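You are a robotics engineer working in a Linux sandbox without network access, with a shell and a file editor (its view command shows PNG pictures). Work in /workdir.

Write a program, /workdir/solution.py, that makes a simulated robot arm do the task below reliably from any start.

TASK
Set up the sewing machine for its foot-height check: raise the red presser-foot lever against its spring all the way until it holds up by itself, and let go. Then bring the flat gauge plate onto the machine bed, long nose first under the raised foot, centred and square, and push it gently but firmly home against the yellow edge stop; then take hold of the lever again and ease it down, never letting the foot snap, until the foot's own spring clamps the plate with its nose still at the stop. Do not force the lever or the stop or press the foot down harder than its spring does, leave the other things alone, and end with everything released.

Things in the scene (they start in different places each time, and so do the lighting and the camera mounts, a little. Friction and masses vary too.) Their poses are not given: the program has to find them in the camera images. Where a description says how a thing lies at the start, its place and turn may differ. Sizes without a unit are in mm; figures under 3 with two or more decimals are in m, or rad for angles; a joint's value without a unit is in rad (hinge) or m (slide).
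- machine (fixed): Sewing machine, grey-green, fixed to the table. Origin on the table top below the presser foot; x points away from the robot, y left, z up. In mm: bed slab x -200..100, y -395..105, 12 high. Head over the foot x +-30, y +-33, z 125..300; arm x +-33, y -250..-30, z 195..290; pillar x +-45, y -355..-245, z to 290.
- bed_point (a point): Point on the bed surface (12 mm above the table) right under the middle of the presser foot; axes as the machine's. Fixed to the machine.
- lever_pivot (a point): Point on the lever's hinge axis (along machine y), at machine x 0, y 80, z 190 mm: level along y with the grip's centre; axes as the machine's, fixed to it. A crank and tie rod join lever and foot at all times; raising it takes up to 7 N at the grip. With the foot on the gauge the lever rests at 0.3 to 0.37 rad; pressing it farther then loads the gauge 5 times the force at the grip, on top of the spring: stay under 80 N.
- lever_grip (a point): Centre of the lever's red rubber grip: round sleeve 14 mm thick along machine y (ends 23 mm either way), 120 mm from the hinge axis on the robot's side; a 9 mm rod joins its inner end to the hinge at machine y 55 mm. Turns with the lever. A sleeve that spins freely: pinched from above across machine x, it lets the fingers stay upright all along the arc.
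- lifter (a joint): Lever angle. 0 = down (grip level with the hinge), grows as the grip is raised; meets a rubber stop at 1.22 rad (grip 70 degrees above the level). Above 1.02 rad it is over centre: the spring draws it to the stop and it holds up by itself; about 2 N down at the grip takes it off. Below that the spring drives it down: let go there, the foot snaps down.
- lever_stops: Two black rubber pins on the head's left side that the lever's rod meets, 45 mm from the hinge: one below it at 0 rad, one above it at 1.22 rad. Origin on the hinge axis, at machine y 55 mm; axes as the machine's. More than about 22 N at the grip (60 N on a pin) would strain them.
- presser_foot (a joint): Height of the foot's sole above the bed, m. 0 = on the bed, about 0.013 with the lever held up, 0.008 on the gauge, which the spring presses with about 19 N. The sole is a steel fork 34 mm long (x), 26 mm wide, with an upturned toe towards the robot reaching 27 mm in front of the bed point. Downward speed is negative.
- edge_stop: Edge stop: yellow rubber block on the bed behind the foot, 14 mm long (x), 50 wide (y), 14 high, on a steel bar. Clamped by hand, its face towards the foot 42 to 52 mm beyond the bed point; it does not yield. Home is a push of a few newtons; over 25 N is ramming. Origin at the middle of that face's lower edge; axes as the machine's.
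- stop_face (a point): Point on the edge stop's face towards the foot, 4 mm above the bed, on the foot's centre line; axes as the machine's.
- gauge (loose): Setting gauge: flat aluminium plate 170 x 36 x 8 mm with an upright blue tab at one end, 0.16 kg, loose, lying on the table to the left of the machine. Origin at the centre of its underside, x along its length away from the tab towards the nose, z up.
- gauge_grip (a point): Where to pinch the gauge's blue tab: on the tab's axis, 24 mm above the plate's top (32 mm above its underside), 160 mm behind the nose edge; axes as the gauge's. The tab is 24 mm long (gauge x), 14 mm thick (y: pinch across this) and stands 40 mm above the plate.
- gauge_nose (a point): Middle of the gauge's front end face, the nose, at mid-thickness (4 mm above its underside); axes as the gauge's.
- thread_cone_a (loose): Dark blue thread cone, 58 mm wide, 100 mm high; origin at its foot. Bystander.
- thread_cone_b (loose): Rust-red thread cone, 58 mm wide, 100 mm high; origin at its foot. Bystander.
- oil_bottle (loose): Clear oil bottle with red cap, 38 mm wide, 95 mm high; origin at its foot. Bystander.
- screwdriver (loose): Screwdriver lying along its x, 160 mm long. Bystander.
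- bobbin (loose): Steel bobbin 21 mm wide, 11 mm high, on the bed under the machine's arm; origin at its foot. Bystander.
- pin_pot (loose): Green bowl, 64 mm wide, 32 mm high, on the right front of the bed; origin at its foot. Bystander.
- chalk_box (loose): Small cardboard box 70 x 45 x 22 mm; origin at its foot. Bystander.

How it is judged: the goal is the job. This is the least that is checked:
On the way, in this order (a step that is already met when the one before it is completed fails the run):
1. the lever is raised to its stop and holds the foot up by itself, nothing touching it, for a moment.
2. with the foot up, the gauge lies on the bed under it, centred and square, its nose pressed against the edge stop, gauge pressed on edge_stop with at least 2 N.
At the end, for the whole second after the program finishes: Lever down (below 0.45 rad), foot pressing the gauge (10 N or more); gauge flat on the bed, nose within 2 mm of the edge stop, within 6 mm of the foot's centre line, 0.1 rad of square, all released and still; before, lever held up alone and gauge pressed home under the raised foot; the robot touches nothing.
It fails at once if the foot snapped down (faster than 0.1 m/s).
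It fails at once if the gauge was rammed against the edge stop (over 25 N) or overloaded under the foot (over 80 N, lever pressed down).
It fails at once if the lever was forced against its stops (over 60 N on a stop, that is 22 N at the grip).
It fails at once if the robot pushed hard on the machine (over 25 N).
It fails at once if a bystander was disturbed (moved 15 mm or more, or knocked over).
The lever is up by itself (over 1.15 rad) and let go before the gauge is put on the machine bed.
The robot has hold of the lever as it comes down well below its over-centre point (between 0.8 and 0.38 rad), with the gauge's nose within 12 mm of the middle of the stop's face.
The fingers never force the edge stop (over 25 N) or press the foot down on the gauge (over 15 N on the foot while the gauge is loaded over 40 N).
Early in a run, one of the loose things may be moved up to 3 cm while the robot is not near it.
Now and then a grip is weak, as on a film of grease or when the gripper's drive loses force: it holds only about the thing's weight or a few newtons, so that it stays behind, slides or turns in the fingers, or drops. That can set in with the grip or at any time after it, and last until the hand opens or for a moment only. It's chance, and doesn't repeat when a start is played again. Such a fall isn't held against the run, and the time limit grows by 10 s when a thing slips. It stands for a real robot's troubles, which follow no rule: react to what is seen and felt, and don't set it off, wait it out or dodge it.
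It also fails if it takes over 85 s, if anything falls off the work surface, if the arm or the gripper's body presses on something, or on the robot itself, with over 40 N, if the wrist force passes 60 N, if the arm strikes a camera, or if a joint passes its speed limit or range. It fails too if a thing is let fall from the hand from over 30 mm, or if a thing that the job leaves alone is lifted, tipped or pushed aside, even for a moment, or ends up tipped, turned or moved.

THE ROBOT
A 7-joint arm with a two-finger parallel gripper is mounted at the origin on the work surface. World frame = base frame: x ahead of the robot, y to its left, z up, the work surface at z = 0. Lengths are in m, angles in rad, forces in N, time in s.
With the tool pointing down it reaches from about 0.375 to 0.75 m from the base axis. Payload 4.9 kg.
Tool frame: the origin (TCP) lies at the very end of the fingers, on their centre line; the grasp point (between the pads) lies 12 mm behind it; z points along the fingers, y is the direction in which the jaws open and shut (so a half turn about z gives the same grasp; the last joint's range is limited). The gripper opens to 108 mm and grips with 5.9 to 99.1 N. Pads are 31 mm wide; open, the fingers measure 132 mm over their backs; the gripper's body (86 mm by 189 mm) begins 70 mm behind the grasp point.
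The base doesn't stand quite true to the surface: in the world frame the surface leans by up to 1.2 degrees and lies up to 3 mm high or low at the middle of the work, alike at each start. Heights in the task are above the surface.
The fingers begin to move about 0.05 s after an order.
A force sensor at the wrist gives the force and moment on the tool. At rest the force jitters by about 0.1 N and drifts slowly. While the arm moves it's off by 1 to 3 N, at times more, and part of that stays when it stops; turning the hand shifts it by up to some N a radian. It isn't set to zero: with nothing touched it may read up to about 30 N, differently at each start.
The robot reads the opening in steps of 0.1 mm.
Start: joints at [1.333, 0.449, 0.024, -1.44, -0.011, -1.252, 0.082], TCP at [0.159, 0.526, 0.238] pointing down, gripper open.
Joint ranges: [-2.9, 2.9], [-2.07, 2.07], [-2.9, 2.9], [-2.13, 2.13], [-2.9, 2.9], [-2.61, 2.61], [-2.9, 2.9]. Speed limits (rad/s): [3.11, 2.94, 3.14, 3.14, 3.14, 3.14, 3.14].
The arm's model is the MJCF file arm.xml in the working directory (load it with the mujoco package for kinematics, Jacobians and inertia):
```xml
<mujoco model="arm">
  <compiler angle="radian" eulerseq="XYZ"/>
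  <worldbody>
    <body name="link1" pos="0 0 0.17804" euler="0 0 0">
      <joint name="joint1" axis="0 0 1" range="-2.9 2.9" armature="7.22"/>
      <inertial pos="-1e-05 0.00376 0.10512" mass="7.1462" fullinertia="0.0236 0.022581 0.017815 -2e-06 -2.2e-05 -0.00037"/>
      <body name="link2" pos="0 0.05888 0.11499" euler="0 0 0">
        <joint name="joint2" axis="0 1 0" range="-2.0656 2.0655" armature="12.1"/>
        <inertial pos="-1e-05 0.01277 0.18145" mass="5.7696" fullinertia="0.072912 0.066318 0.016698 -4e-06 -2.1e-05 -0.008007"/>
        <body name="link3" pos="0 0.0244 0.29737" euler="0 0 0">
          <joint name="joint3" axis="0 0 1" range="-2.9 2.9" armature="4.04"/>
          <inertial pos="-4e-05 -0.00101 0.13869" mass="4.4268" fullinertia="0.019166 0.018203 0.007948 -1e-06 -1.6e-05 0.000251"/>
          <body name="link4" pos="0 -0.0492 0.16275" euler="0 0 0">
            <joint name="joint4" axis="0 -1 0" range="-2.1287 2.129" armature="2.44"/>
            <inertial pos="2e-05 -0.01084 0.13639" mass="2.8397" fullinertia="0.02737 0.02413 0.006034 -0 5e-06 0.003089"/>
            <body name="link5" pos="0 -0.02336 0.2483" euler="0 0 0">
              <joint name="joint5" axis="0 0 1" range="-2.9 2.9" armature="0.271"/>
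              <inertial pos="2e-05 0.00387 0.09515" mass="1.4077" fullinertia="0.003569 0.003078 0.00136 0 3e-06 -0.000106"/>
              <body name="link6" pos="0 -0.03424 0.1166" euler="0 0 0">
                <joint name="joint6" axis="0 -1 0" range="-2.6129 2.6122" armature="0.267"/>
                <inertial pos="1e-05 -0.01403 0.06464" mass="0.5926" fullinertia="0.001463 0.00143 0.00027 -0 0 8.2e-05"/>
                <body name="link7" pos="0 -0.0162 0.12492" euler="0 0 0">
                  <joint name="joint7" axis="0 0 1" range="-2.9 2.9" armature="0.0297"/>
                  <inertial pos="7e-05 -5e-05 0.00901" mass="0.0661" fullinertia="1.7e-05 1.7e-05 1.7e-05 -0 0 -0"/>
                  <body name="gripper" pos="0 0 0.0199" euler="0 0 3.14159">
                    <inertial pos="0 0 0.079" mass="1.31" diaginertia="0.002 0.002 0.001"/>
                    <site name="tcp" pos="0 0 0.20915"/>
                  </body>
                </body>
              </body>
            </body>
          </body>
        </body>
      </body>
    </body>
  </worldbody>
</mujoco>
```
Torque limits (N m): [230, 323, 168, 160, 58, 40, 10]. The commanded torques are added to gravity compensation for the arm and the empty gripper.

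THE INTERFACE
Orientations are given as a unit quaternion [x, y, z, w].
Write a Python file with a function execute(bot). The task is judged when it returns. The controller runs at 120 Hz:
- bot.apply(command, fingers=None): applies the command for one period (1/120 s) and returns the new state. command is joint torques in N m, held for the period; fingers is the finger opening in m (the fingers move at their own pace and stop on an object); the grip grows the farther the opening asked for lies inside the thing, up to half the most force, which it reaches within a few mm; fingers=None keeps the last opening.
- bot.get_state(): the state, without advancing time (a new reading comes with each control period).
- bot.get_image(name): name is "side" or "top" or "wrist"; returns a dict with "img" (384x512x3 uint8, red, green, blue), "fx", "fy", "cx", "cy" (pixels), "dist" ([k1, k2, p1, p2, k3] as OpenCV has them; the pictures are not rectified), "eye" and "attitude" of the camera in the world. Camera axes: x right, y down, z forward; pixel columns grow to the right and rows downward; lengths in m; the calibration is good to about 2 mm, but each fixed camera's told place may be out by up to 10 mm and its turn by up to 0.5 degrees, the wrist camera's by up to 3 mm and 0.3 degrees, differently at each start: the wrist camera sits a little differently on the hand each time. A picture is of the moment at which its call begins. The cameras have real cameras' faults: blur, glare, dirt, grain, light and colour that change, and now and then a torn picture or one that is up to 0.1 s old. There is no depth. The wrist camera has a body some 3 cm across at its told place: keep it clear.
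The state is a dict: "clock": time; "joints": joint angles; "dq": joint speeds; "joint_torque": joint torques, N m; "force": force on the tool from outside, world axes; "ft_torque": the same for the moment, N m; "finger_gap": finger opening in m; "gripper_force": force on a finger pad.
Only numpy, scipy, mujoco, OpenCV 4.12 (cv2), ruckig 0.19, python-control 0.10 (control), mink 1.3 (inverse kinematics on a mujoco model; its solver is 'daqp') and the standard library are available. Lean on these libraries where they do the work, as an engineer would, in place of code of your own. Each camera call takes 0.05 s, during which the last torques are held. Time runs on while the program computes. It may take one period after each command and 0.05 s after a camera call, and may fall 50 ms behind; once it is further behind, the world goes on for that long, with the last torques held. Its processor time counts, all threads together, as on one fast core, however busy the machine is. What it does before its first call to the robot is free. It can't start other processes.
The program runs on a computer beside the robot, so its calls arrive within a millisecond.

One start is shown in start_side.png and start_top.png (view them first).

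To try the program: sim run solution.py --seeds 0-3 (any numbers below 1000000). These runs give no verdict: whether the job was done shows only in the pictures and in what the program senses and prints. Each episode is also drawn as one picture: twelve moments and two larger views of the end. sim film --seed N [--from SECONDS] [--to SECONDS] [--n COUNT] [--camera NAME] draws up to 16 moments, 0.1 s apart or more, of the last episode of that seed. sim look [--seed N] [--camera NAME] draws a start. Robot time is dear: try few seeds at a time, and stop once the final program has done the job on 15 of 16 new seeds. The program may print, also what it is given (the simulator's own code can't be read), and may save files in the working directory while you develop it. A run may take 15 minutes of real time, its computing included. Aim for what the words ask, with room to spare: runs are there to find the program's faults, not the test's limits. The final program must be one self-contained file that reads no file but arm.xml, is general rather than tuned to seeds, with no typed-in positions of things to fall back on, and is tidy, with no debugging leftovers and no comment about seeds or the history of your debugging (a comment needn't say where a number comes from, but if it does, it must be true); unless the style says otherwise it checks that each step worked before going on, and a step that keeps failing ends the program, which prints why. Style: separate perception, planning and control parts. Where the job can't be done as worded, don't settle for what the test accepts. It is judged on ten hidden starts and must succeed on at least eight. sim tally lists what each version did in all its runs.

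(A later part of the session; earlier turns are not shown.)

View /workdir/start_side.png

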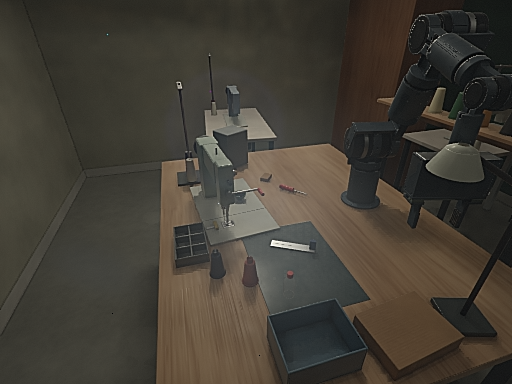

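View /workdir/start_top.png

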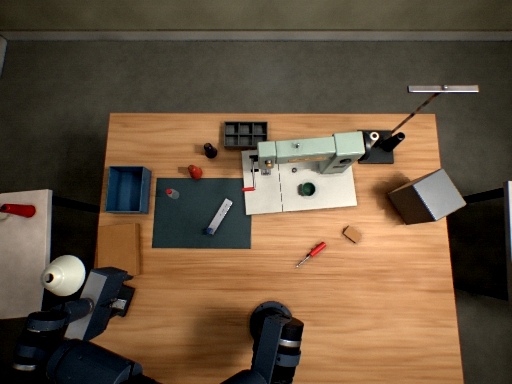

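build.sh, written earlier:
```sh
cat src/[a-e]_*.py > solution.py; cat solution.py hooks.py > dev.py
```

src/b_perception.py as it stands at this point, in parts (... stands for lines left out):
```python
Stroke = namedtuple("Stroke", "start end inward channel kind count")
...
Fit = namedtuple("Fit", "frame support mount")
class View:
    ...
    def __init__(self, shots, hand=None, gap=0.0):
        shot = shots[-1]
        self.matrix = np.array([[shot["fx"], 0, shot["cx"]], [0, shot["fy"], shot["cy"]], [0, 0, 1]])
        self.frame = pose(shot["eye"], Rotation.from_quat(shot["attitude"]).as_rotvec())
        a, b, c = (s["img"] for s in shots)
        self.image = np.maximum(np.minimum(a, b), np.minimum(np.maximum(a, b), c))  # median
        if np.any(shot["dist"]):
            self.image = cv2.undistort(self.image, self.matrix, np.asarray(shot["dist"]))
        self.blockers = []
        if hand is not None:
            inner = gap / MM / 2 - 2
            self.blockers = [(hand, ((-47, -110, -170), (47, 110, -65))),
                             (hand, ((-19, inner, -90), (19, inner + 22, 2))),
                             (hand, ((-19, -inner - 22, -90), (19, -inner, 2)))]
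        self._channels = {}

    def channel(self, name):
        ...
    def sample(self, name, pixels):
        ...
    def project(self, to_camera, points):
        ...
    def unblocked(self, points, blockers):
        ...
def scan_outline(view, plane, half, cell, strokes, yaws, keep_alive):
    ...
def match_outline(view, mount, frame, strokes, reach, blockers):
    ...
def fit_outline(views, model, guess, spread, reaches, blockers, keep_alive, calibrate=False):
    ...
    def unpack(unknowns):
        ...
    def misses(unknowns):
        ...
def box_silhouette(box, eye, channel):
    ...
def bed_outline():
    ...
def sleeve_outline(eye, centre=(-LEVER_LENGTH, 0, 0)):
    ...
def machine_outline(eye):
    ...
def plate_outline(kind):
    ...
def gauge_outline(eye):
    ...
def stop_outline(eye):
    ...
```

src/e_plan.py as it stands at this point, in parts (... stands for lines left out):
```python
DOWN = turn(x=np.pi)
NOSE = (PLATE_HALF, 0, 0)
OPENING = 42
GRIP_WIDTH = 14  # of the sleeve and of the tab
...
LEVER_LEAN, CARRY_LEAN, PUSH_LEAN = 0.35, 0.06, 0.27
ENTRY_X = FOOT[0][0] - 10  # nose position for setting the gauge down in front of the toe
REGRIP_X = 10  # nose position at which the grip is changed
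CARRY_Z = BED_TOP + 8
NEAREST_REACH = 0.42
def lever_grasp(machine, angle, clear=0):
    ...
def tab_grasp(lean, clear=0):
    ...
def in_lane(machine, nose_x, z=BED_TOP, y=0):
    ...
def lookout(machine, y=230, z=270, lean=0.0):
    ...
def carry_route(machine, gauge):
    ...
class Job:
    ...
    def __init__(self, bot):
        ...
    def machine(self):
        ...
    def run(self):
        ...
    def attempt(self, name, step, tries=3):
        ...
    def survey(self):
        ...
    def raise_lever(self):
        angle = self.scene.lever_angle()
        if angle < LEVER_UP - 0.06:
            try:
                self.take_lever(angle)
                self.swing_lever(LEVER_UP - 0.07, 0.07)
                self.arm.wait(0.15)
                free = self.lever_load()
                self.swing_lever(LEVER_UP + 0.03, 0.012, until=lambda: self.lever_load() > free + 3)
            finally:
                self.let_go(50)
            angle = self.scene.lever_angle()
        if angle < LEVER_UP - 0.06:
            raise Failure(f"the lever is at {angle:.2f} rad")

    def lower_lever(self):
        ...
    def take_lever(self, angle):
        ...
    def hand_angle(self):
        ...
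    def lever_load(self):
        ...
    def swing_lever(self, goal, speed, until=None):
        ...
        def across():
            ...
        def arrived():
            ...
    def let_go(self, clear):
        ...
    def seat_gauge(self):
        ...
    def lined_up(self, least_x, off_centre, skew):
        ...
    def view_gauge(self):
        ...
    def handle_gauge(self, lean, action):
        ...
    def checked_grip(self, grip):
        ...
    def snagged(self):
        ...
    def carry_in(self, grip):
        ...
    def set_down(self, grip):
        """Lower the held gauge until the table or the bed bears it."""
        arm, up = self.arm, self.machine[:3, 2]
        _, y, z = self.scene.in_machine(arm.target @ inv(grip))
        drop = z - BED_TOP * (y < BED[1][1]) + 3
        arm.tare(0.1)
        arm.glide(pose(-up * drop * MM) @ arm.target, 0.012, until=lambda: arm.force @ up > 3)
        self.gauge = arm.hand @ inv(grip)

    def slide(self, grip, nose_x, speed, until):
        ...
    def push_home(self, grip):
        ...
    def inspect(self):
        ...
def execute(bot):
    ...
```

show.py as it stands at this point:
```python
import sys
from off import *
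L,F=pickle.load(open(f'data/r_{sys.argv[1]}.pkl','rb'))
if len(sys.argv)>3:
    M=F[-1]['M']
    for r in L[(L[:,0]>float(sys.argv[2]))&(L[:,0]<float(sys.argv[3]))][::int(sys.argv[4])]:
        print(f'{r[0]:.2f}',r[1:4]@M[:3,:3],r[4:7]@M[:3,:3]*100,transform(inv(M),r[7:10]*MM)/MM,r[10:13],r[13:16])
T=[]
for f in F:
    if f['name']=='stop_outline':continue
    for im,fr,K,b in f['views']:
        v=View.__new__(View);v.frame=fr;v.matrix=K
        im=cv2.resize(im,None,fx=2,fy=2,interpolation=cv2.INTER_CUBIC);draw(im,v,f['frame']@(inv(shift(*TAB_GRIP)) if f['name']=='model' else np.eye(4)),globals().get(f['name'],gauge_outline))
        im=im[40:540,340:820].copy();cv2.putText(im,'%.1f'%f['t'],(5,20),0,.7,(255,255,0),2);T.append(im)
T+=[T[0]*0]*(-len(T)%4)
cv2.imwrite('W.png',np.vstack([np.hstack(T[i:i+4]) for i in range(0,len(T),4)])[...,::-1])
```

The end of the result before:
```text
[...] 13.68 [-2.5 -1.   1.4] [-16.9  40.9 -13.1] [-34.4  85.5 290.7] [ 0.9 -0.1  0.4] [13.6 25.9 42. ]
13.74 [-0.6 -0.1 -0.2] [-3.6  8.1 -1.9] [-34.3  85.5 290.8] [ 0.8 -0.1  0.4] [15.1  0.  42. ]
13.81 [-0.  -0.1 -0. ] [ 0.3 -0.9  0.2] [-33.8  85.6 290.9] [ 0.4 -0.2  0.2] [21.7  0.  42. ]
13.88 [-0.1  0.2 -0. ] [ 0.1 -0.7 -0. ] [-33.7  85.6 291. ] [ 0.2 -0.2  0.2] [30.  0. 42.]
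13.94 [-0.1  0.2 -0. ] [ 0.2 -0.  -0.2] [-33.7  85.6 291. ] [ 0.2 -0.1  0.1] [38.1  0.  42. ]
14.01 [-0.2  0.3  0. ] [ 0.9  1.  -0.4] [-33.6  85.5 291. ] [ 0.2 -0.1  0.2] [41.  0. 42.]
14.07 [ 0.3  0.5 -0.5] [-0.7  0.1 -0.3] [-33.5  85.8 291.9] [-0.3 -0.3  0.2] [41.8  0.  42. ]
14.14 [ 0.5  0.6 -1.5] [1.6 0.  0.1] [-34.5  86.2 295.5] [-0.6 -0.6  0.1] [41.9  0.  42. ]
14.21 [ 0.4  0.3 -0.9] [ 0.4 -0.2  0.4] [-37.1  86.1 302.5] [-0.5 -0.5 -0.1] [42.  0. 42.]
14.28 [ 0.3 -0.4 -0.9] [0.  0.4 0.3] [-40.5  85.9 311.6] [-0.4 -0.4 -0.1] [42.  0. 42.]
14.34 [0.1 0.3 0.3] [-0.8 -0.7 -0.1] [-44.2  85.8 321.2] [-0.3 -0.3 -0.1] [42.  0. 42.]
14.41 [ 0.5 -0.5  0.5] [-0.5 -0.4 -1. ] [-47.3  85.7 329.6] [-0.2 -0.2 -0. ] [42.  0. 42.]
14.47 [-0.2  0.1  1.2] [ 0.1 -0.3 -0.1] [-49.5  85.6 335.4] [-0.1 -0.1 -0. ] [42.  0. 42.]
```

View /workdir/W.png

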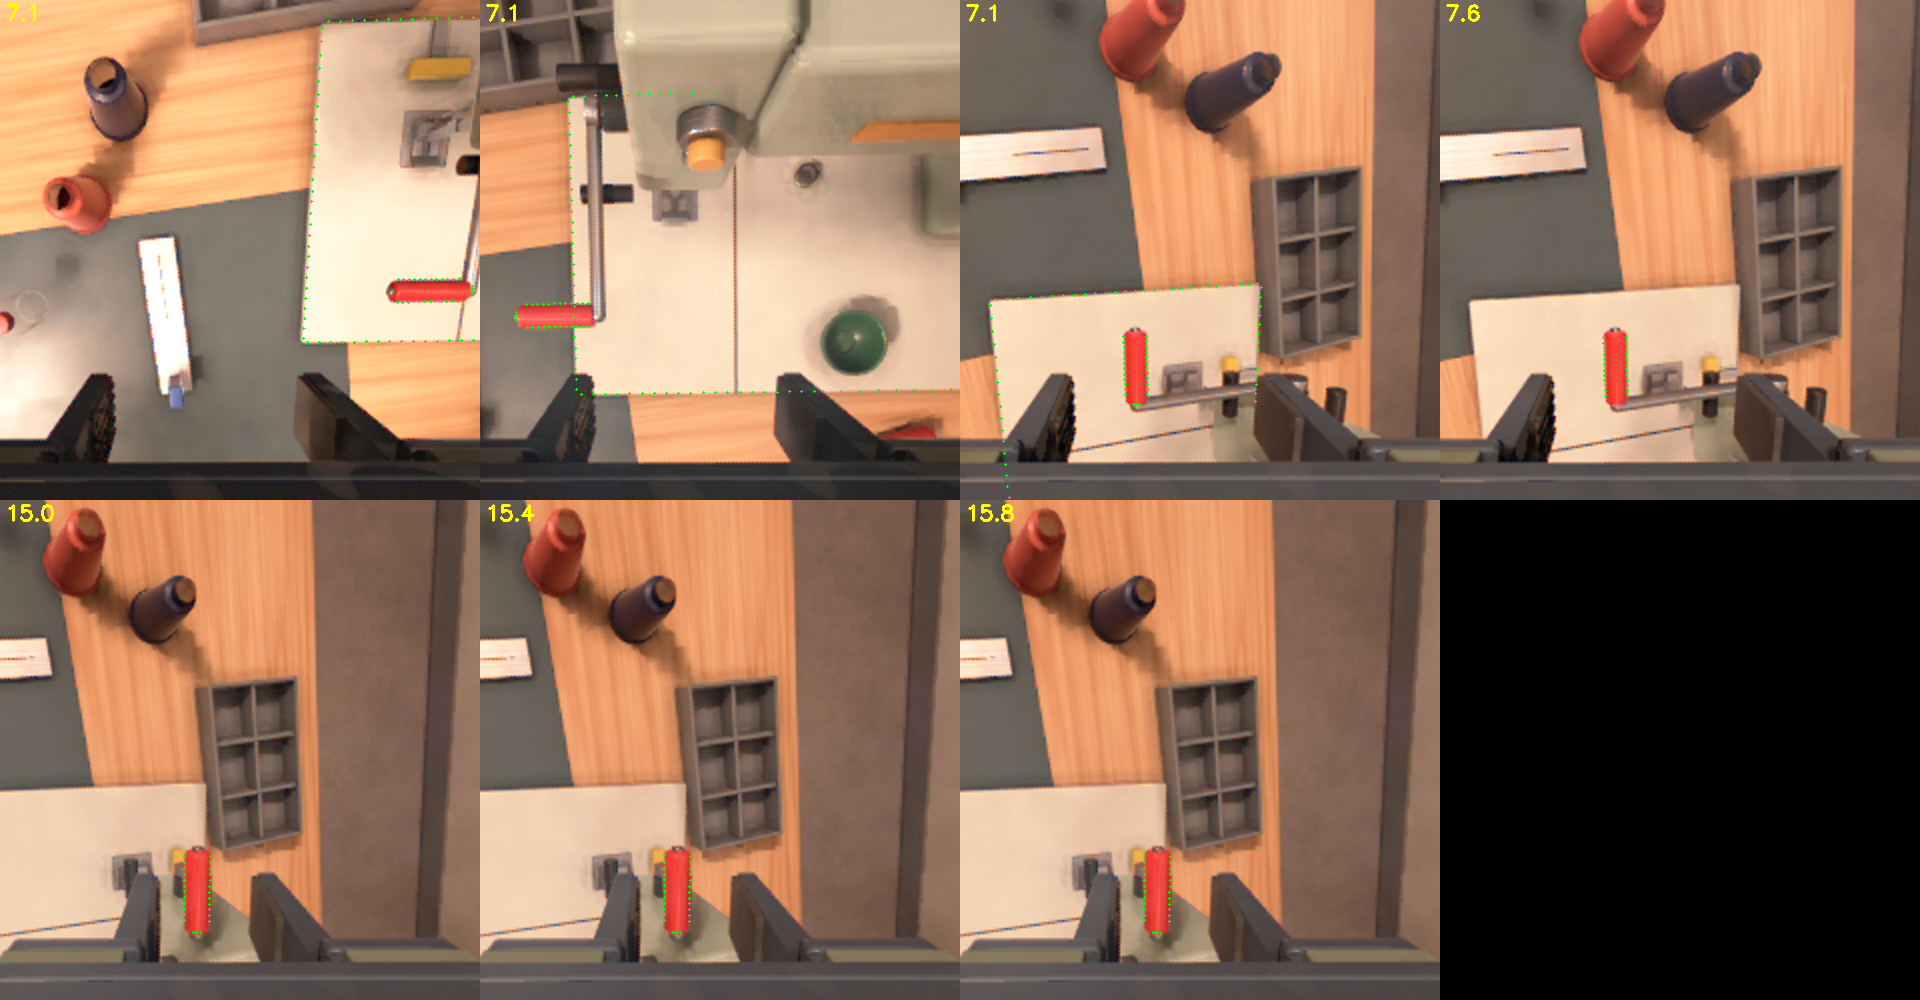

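```bash
cd /workdir; sed -i 's/((-47, -110, -170), (47, 110, -65))/((-43, -110, -170), (43, 110, -122))/' src/b_perception.py
sed -i 's/LEVER_UP + 0.03, 0.012/LEVER_UP + 0.05, 0.012/' src/e_plan.py; sh build.sh; sim run dev.py --seeds 0; cat data/r_34080.txt; python show.py 34080
```

View /workdir/W.png

```text
seed 0: ran (55.23 s)
  peaks (forces smoothed over 0.04 s; joint_speed as a share of its limit): {'wrist_N': 7.86, 'joint_speed': 0.58}
  printed:
      7.2 s  finding the machine: done
     15.0 s  raising the lever: done
     27.8 s  bringing the gauge home: the gauge caught on its way under the foot
     34.3 s  bringing the gauge home: the gauge caught on its way under the foot
     40.8 s  bringing the gauge home: the gauge caught on its way under the foot
     47.2 s  bringing the gauge home: the gauge caught on its way under the foot
     53.7 s  bringing the gauge home: the gauge caught on its way under the foot
    Stopped: bringing the gauge home failed 5 times.
    key 34080 q4 -1.775 track 2.2
seed 0 drawn, picture: /workdir/pics/film_10_0.png
1 run
7.13   fit machine_outline [ 657.5   14.    -1.3  -18.7   -8.6 -124.6] d [ -9.    1.9  -1.3 -18.   -9.9  15.4] {'pale': 0.99, 'red': 1.0}
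7.23   fit stop_outline [51.  -2.9 12.  -0.   0.  -0. ] d [ 4.  -2.9  0.  -0.   0.  -0. ] {'yellow': 0.8}
7.62   fit sleeve_outline [  0.   79.9 190.   -0.   -2.1  -0. ] d [ 0.  -0.1  0.  -0.  -2.1 -0. ] {'red': 1.0}
7.62-10.16 take_lever None nose [-81.8 261.1   6.8] ang 0.000 F [ 0.4 -0.3  0.1] max 1.8 grip [13.6 26.  13. ]
10.16-12.37 swing_lever None nose [-81.8 261.1   6.8] ang 1.147 F [-0.  -0.2  1.5] max 8.2 grip [13.6 26.  13. ]
12.52-13.61 swing_lever None nose [-81.8 261.1   6.8] ang 1.246 F [-3.1 -1.3  1.8] max 3.8 grip [13.6 25.9 13. ]
14.96   fit sleeve_outline [   0.    79.2  190.     0.  1236.3   -0. ] d [ 0.  -0.8 -0.  -0.  -3.7 -0. ] {'red': 1.0}
18.49   fit gauge_outline [-168.4  255.2   -0.    -0.     0.    75.2] d [ -1.7   3.2   0.    0.   -0.  -29.5] {'grey': 0.4, 'blue': 0.4}
18.56   fit gauge_outline [-166.6  233.4   -0.     0.     0.   113.8] d [-0.2 -0.7 -0.   0.  -0.   9.1] {'grey': 1.0, 'blue': 0.75}
16.48-18.56 view_gauge None nose [-82.1 243.   -0. ] ang -0.343 F [ 2.3 -1.5  0.2] max 4.6 grip [42.  0. 42.]
21.88   fit model [-241.2  224.7   51.8    0.6   -7.9  115.2] d [ 0.  -0.1  0.  -0.  -8.3  1.4] {'grey': 1.0}
21.48-21.88 checked_grip  nose [-82.1 243.   -0. ] ang -0.510 F [ 0.1  0.1 -2.2] max 2.3 grip [13.8 49.5 11.9]
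22.71   fit model [-255.7  222.7   52.2   -1.2   -5.7  116.2] d [ 0.  -0.   0.  -0.  -5.8  1.3] {'grey': 1.0}
22.31-22.71 checked_grip  nose [-82.1 243.   -0. ] ang -0.485 F [-0.1 -0.1  0.1] max 0.3 grip [13.8 49.5 11.9]
24.12   fit model [-212.1  142.7   52.    -0.4   -6.3    2.7] d [ 0.  -0.4 -0.   0.  -6.7  2.3] {'grey': 1.0}
23.72-24.12 checked_grip  nose [-82.1 243.   -0. ] ang -0.567 F [-0.  -0.5 -0. ] max 0.7 grip [13.8 49.5 11.9]
25.93   fit model [-197.    -0.4   51.9   -0.4   -3.3    4. ] d [ 0.1 -0.4 -0.  -0.  -3.8  2.7] {'grey': 0.98}
25.52-25.93 checked_grip  nose [-82.1 243.   -0. ] ang -0.600 F [0.1 0.2 0.3] max 0.5 grip [13.8 49.5 11.9]
25.93-26.80 set_down None nose [-37.   -0.1  11.8] ang -0.628 F [-1.7  0.2  6.7] max 7.0 grip [13.8 49.5 11.9]
26.80-26.81 slide True nose [-37.   -0.   11.8] ang -0.628 F [-2.1  0.8 12.1] max 12.3 grip [13.8 49.5 11.9]
28.73   fit gauge_outline [-122.2   -0.4   12.     0.     0.     1.4] d [-0.2 -0.1  0.  -0.  -0.  -1.2] {'grey': 1.0, 'blue': 0.8}
28.79   fit gauge_outline [-122.2   -0.4   12.    -0.     0.     1.4] d [-0.2 -0.1  0.  -0.  -0.  -1.2] {'grey': 1.0, 'blue': 0.8}
27.82-28.79 view_gauge None nose [-37.2  -0.3  12. ] ang -0.393 F [0.  0.2 1.5] max 1.7 grip [42.  0. 42.]
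31.88   fit model [-197.3   -0.6   51.8    0.6   -5.4    5.5] d [ 0.1 -0.4 -0.  -0.  -5.8  3.6] {'grey': 0.98}
31.48-31.88 checked_grip  nose [-37.2  -0.3  12. ] ang -0.600 F [-0.  -0.  -1.9] max 2.0 grip [13.8 49.5 11.9]
32.42   fit model [-196.9   -0.2   52.     0.7   -4.8    2.2] d [ 0.1 -0.4 -0.   0.  -4.5  3.4] {'grey': 1.0}
32.02-32.42 checked_grip  nose [-37.2  -0.3  12. ] ang -0.600 F [ 0.1  0.  -0. ] max 0.2 grip [13.8 49.5 11.9]
32.42-33.29 set_down None nose [-37.    0.   11.9] ang -0.628 F [-0.7  0.6  5.9] max 6.0 grip [13.8 49.5 11.9]
33.29-33.30 slide True nose [-37.    0.2  11.9] ang -0.628 F [-1.5  1.  11.6] max 11.8 grip [13.8 49.5 11.9]
35.23   fit gauge_outline [-121.6    0.    12.    -0.     0.     0.1] d [ 0.4  0.2 -0.  -0.   0.  -3.5] {'grey': 0.95, 'blue': 0.75}
35.30   fit gauge_outline [-121.6    0.    12.    -0.    -0.     0.1] d [ 0.4  0.2 -0.   0.   0.  -3.5] {'grey': 0.95, 'blue': 0.75}
34.31-35.30 view_gauge None nose [-36.6   0.   12. ] ang -0.393 F [-0.  -0.1  1.9] max 2.2 grip [42.  0. 42.]
38.38   fit model [-196.6   -0.1   51.8    0.6   -4.3    3.7] d [ 0.1 -0.4 -0.  -0.  -4.6  3. ] {'grey': 0.97}
37.98-38.38 checked_grip  nose [-36.6   0.   12. ] ang -0.601 F [ 0.4 -0.  -1.9] max 2.1 grip [13.8 49.5 11.9]
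38.91   fit model [-196.8   -0.1   52.     1.    -3.     2.6] d [ 0.1 -0.5 -0.  -0.  -3.   2. ] {'grey': 0.98}
38.51-38.91 checked_grip  nose [-36.6   0.   12. ] ang -0.600 F [ 0.   0.  -0.1] max 0.2 grip [13.8 49.5 11.9]
38.91-39.77 set_down None nose [-37.   -0.   11.9] ang -0.628 F [-1.8  0.3  7.5] max 7.7 grip [13.8 49.5 11.9]
39.77-39.78 slide True nose [-37.   -0.3  11.9] ang -0.628 F [-2.3  0.8 13.1] max 13.3 grip [13.8 49.5 11.9]
41.70   fit gauge_outline [-122.3   -0.    12.    -0.     0.    -1.4] d [-0.3  0.4 -0.  -0.  -0.  -3.4] {'grey': 1.0, 'blue': 0.75}
41.77   fit gauge_outline [-122.3   -0.    12.     0.     0.    -1.4] d [-0.3  0.4 -0.   0.   0.  -3.4] {'grey': 1.0, 'blue': 0.75}
40.79-41.77 view_gauge None nose [-37.3  -0.1  12. ] ang -0.393 F [-0.3  0.1  2. ] max 2.2 grip [42.  0. 42.]
44.84   fit model [-197.4    0.1   51.8    0.6   -5.1    1.5] d [ 0.1 -0.3 -0.  -0.  -5.5  2.4] {'grey': 0.98}
44.44-44.84 checked_grip  nose [-37.3  -0.1  12. ] ang -0.600 F [-0.2 -0.1 -2.1] max 2.3 grip [13.8 49.5 11.9]
45.37   fit model [-196.9   -0.2   52.     1.    -5.1    1.5] d [ 0.1 -0.5 -0.   0.  -4.7  2.5] {'grey': 0.98}
44.97-45.37 checked_grip  nose [-37.3  -0.1  12. ] ang -0.600 F [ 0.1 -0.2 -0.1] max 0.3 grip [13.8 49.5 11.9]
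45.37-46.23 set_down None nose [-37.   -0.1  11.9] ang -0.628 F [-0.8  0.2  5.9] max 6.0 grip [13.8 49.5 11.9]
46.23-46.24 slide True nose [-37.   -0.2  11.9] ang -0.628 F [-1.7  0.7 11.9] max 12.0 grip [13.8 49.5 11.9]
48.17   fit gauge_outline [-121.5   -0.2   12.    -0.    -0.    -0.2] d [ 0.4  0.2  0.  -0.  -0.  -2.7] {'grey': 0.95, 'blue': 0.85}
48.23   fit gauge_outline [-121.5   -0.2   12.    -0.    -0.    -0.2] d [ 0.4  0.2  0.   0.  -0.  -2.7] {'grey': 0.95, 'blue': 0.85}
47.25-48.23 view_gauge None nose [-36.5  -0.2  12. ] ang -0.393 F [0.  0.1 2. ] max 2.3 grip [42.  0. 42.]
51.31   fit model [-196.6   -0.3   51.8    0.6   -4.1    3.6] d [ 0.1 -0.4 -0.   0.  -4.4  3.3] {'grey': 0.98}
50.91-51.31 checked_grip  nose [-36.5  -0.2  12. ] ang -0.601 F [-0.3  0.  -1.9] max 2.1 grip [13.8 49.5 11.9]
51.85   fit model [-196.8   -0.1   52.     1.    -3.1    3.1] d [ 0.1 -0.5 -0.   0.  -3.   2.4] {'grey': 1.0}
51.45-51.85 checked_grip  nose [-36.5  -0.2  12. ] ang -0.600 F [ 0.1  0.  -0. ] max 0.3 grip [13.8 49.5 11.9]
51.85-52.72 set_down None nose [-37.   -0.1  11.9] ang -0.628 F [-0.8  0.4  6.2] max 6.2 grip [13.8 49.5 11.9]
52.72-52.73 slide True nose [-37.   -0.3  11.9] ang -0.628 F [-1.5  0.8 12.2] max 12.3 grip [13.8 49.5 11.9]
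```

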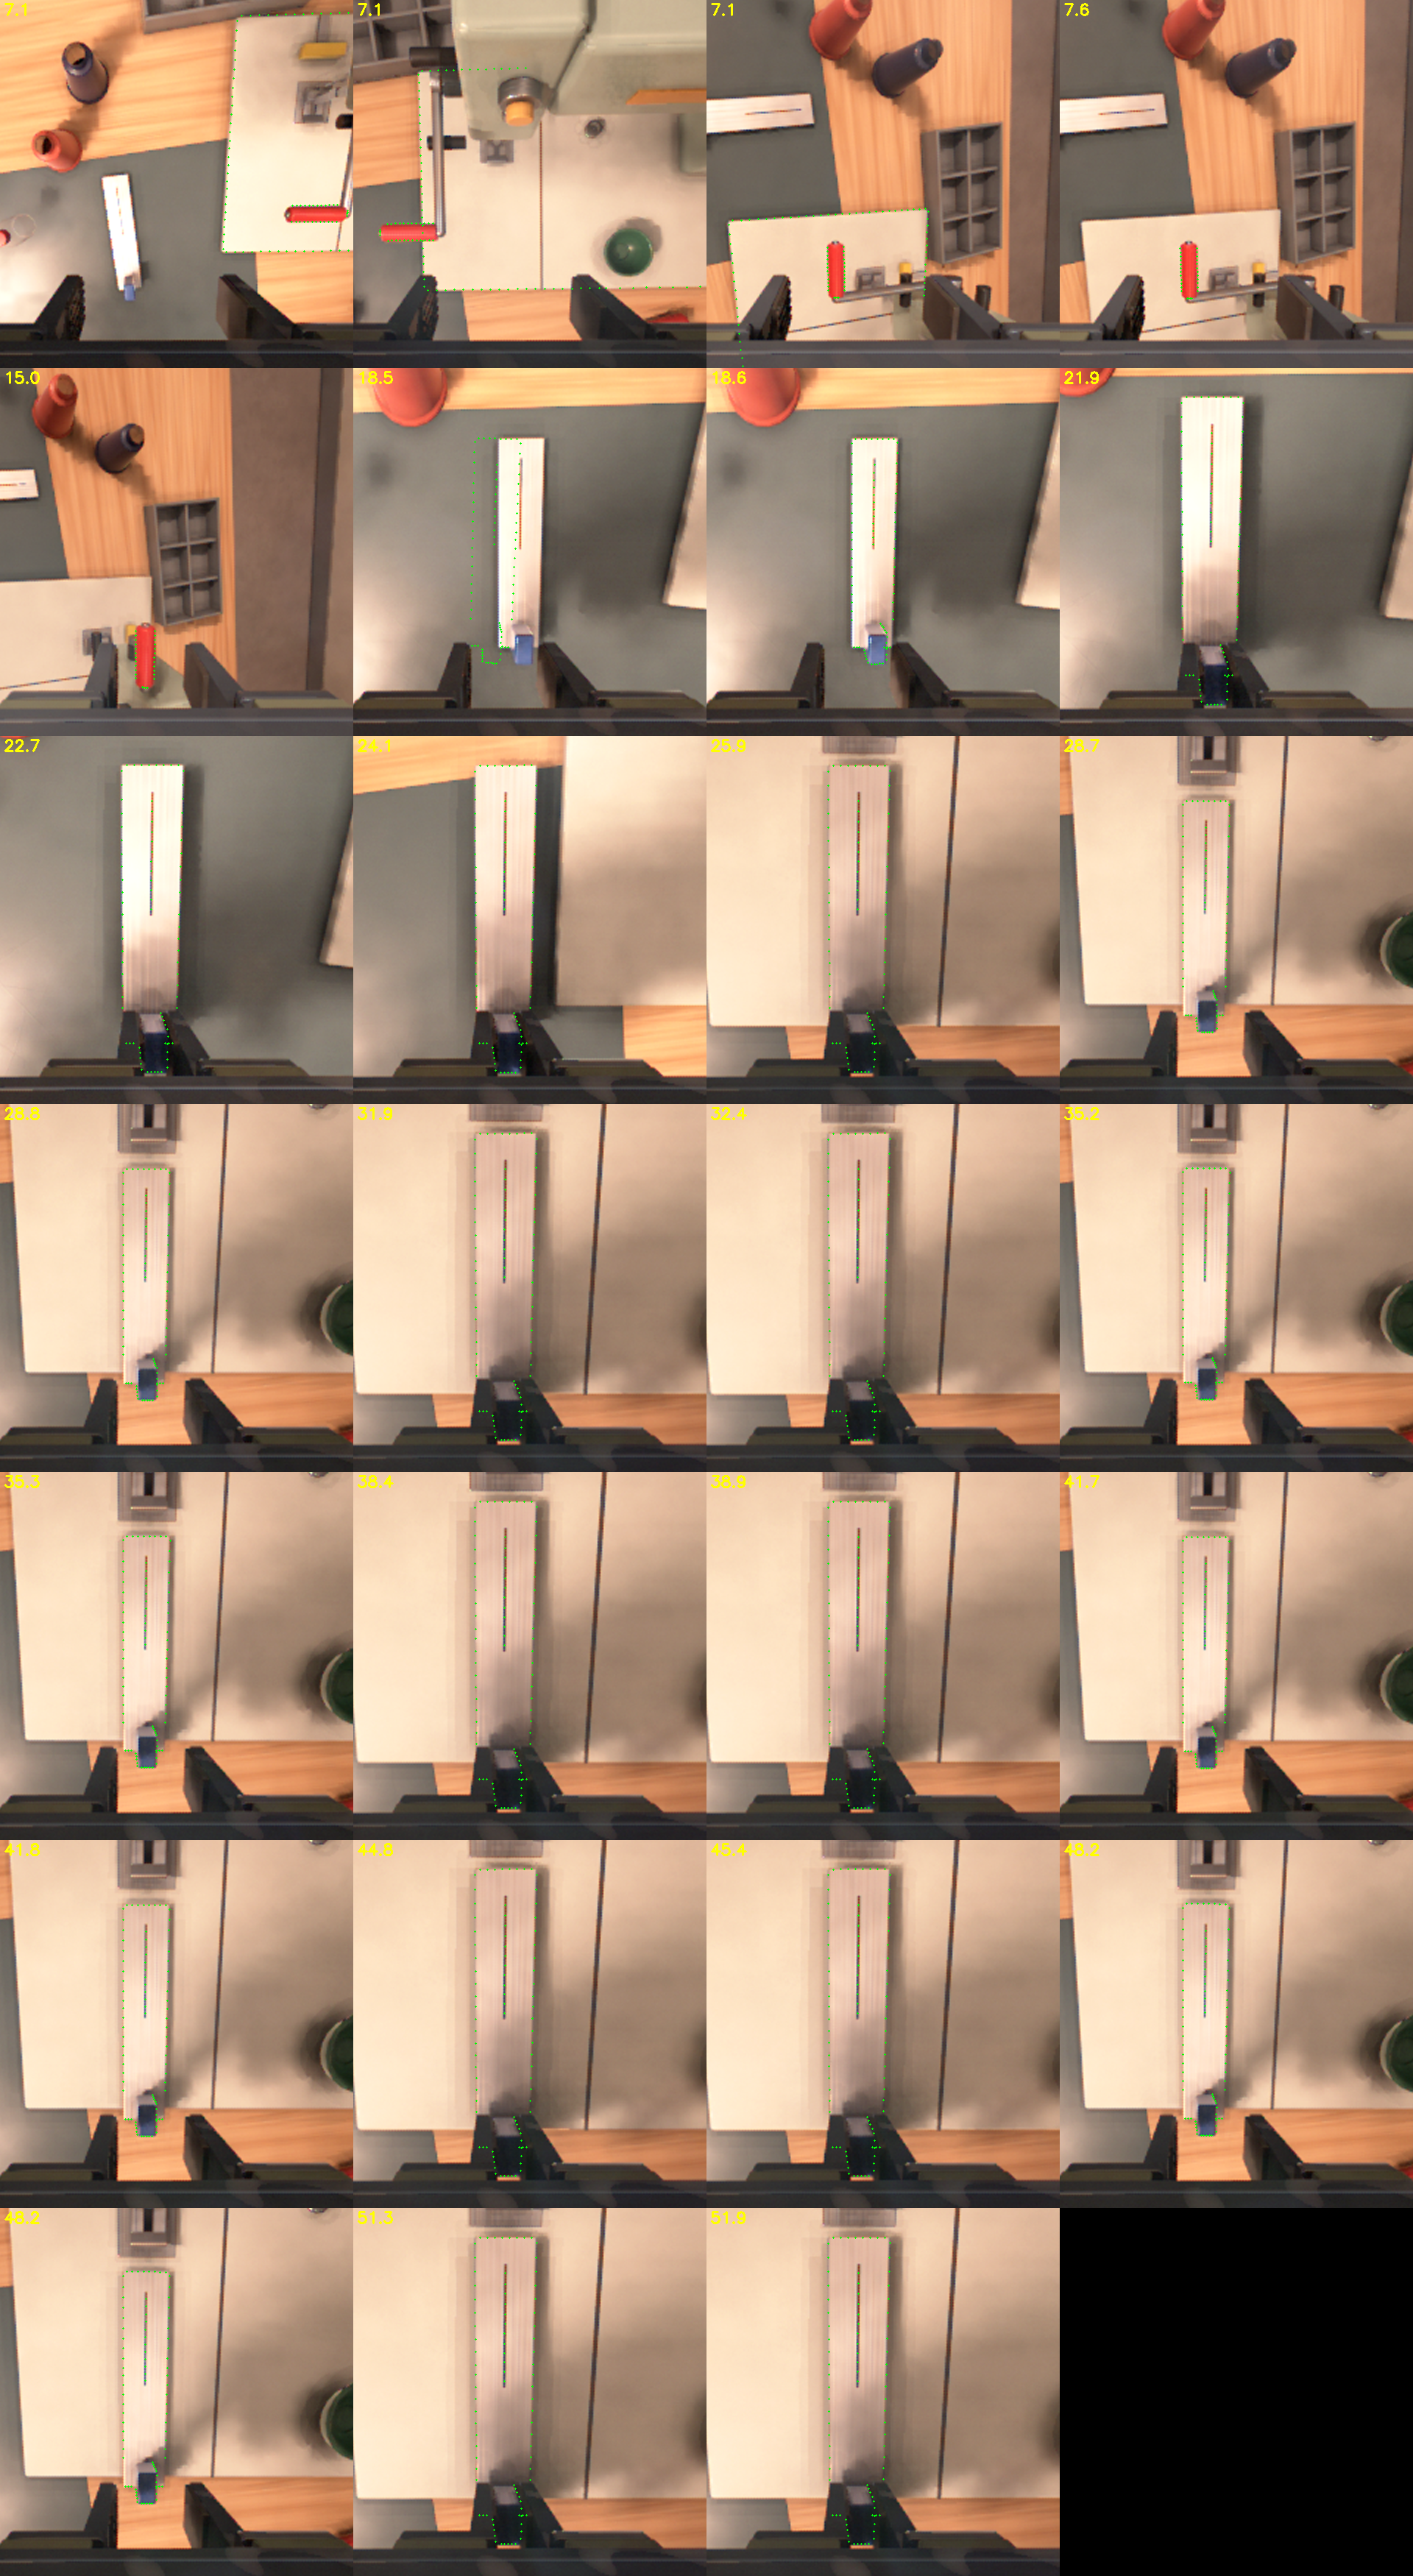

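```bash
cd /workdir; python - <<'E'
s=open('src/e_plan.py').read()
s=s.replace('''        drop = z - BED_TOP * (y < BED[1][1]) + 3
        arm.tare(0.1)
        arm.glide(pose(-up * drop * MM) @ arm.target, 0.012, until=lambda: arm.force @ up > 3)
''','''        height = z - BED_TOP * (y < BED[1][1])
        arm.tare(0.1)
        for drop, speed in ((max(height - 1.5, 0), 0.02), (4, 0.004)):
            if arm.glide(pose(-up * drop * MM) @ arm.target, speed, until=lambda: arm.force @ up > 2.5):
                break
        arm.wait(0.1)
''')
open('src/e_plan.py','w').write(s)
E
sed -i "s/    if f\['name'\]=='stop_outline':continue/    if f['name']=='stop_outline' or f['t']<float(os.environ.get('T0',0)) or f['t']>float(os.environ.get('T1',999)):continue/; s/^import sys/import sys,os/" show.py
sh build.sh; sim run dev.py --seeds 0; tail -n +18 data/r_34080.txt; T0=26 python show.py 34080
```

View /workdir/W.png

```text
seed 0: ran (60.77 s)
  peaks (forces smoothed over 0.04 s; joint_speed as a share of its limit): {'wrist_N': 14.67, 'joint_speed': 0.58}
  printed:
      7.2 s  finding the machine: done
     15.0 s  raising the lever: done
     25.4 s  bringing the gauge home: the gauge has slipped in the fingers
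     46.5 s  bringing the gauge home: done
     56.9 s  lowering the lever: done
     59.3 s  the last check: done
    key 34080 q4 -1.852 track 2.4
seed 0 drawn, picture: /workdir/pics/film_11_0.png
1 run
26.35   fit gauge_outline [-139.9  143.3   -0.    -0.     0.    -1.7] d [-3.1  0.  -0.   0.  -0.  -0.1] {'grey': 1.0, 'blue': 0.85}
26.42   fit gauge_outline [-139.9  143.3   -0.    -0.     0.    -1.7] d [-1.1  0.  -0.  -0.  -0.  -0.1] {'grey': 1.0, 'blue': 0.85}
25.45-26.42 view_gauge None nose [-54.9 143.2  -0. ] ang -0.338 F [-0.1 -0.2  1.1] max 1.4 grip [42.  0. 42.]
29.76   fit model [-215.   143.2   51.8    0.3   -5.5    0.7] d [ 0.  -0.4 -0.  -0.  -5.8  2.3] {'grey': 1.0}
29.36-29.76 checked_grip  nose [-54.9 143.2  -0. ] ang -0.561 F [ 0.3  0.1 -1.9] max 2.0 grip [13.8 49.5 11.9]
30.78   fit model [-257.   143.    52.    -0.7   -6.6    1.4] d [ 0.  -0.3 -0.   0.  -7.   2.3] {'grey': 1.0}
30.38-30.78 checked_grip  nose [-54.9 143.2  -0. ] ang -0.483 F [ 0.3 -0.   0.2] max 0.5 grip [13.8 49.5 11.9]
31.83   fit model [-211.9  142.8   52.     0.8   -5.2    0.5] d [ 0.  -0.4 -0.  -0.  -4.8  2.2] {'grey': 1.0}
31.43-31.83 checked_grip  nose [-54.9 143.2  -0. ] ang -0.567 F [-0.3  0.1  0.1] max 0.4 grip [13.8 49.5 11.9]
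33.64   fit model [-197.    -0.2   51.9   -0.4   -3.5    2.8] d [ 0.1 -0.2 -0.   0.  -4.   1.5] {'grey': 0.97}
33.24-33.64 checked_grip  nose [-54.9 143.2  -0. ] ang -0.600 F [ 0.1  0.2 -0.1] max 0.4 grip [13.8 49.5 11.9]
33.64-34.86 set_down None nose [-36.9  -0.1  11.9] ang -0.628 F [-0.  -0.1  1. ] max 6.2 grip [13.8 49.5 11.9]
34.86-36.24 slide False nose [10.1  0.1 12. ] ang -0.761 F [ 0.2 -0.1  1.1] max 5.1 grip [13.8 49.5 11.9]
38.64   fit gauge_outline [-75.7   0.1  12.   -0.    0.    1.7] d [-0.8 -0.  -0.  -0.  -0.   1.7] {'grey': 0.92, 'blue': 1.0}
38.71   fit gauge_outline [-61.2 -39.7  12.   -0.    0.   -3.1] d [ 5.7  0.2  0.  -0.  -0.  -3.1] {'grey': 0.7, 'blue': 0.0}
37.25-38.71 view_gauge None nose [ 9.3  0.2 12. ] ang -0.473 F [ 0.1 -0.1  2.2] max 2.7 grip [42.  0. 42.]
41.03-42.39 slide False nose [44.   0.1 12.1] ang -0.886 F [-0.1 -0.5  0.5] max 3.7 grip [13.8 49.5 11.9]
42.39-43.65 slide True nose [49.9  0.1 11.6] ang -0.916 F [-7.1 -0.1  6.8] max 9.8 grip [13.8 49.5 11.9]
41.03-44.56 push_home None nose [49.9  0.1 11.6] ang -0.911 F [-8.9  0.8  3.9] max 15.7 grip [13.8 49.6 11.9]
46.48   fit gauge_outline [-34.5  -0.1  12.   -0.    0.    4.5] d [ 0.7 -0.1  0.   0.   0.   4.2] {'grey': 0.85, 'blue': 1.0}
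46.54   fit gauge_outline [-63.1 -39.7  12.   -0.   -0.    1.3] d [-0.   2.3 -0.  -0.   0.   1. ] {'grey': 0.68}
45.57-46.54 view_gauge None nose [50.5  0.3 12. ] ang -0.592 F [-0.2 -0.1 -0.2] max 0.4 grip [42.  0. 42.]
49.24   fit sleeve_outline [   0.    80.   190.     0.  1247.1   -0. ] d [ 0.  -0.  -0.   0.   7.1 -0. ] {'red': 1.0}
49.24-51.98 take_lever None nose [50.5  0.3 12. ] ang 1.224 F [ 1.8 -1.5 -0.6] max 4.7 grip [13.6 26.  13. ]
51.98-54.11 swing_lever None nose [50.5  0.3 12. ] ang 0.428 F [-0.1  2.9 -3.5] max 5.2 grip [13.6 25.9 13. ]
54.26-55.58 swing_lever None nose [50.5  0.3 12. ] ang 0.345 F [-2.8  2.3  1. ] max 4.8 grip [13.6 25.9 13. ]
56.93   fit sleeve_outline [  0.   80.1 190.    0.  353.   -0. ] d [ 0.   0.1  0.  -0.  -7.   0. ] {'red': 1.0}
59.20   fit gauge_outline [-34.5  -0.4  12.   -0.    0.   -8. ] d [  0.   -0.3   0.   -0.   -0.  -12.5] {'grey': 0.91, 'blue': 0.4}
59.27   fit gauge_outline [-20.5 -41.6  12.   -0.    0.    4.1] d [ -0.3  -0.1   0.   -0.    0.  -50.4] {'grey': 0.75, 'blue': 0.1}
```

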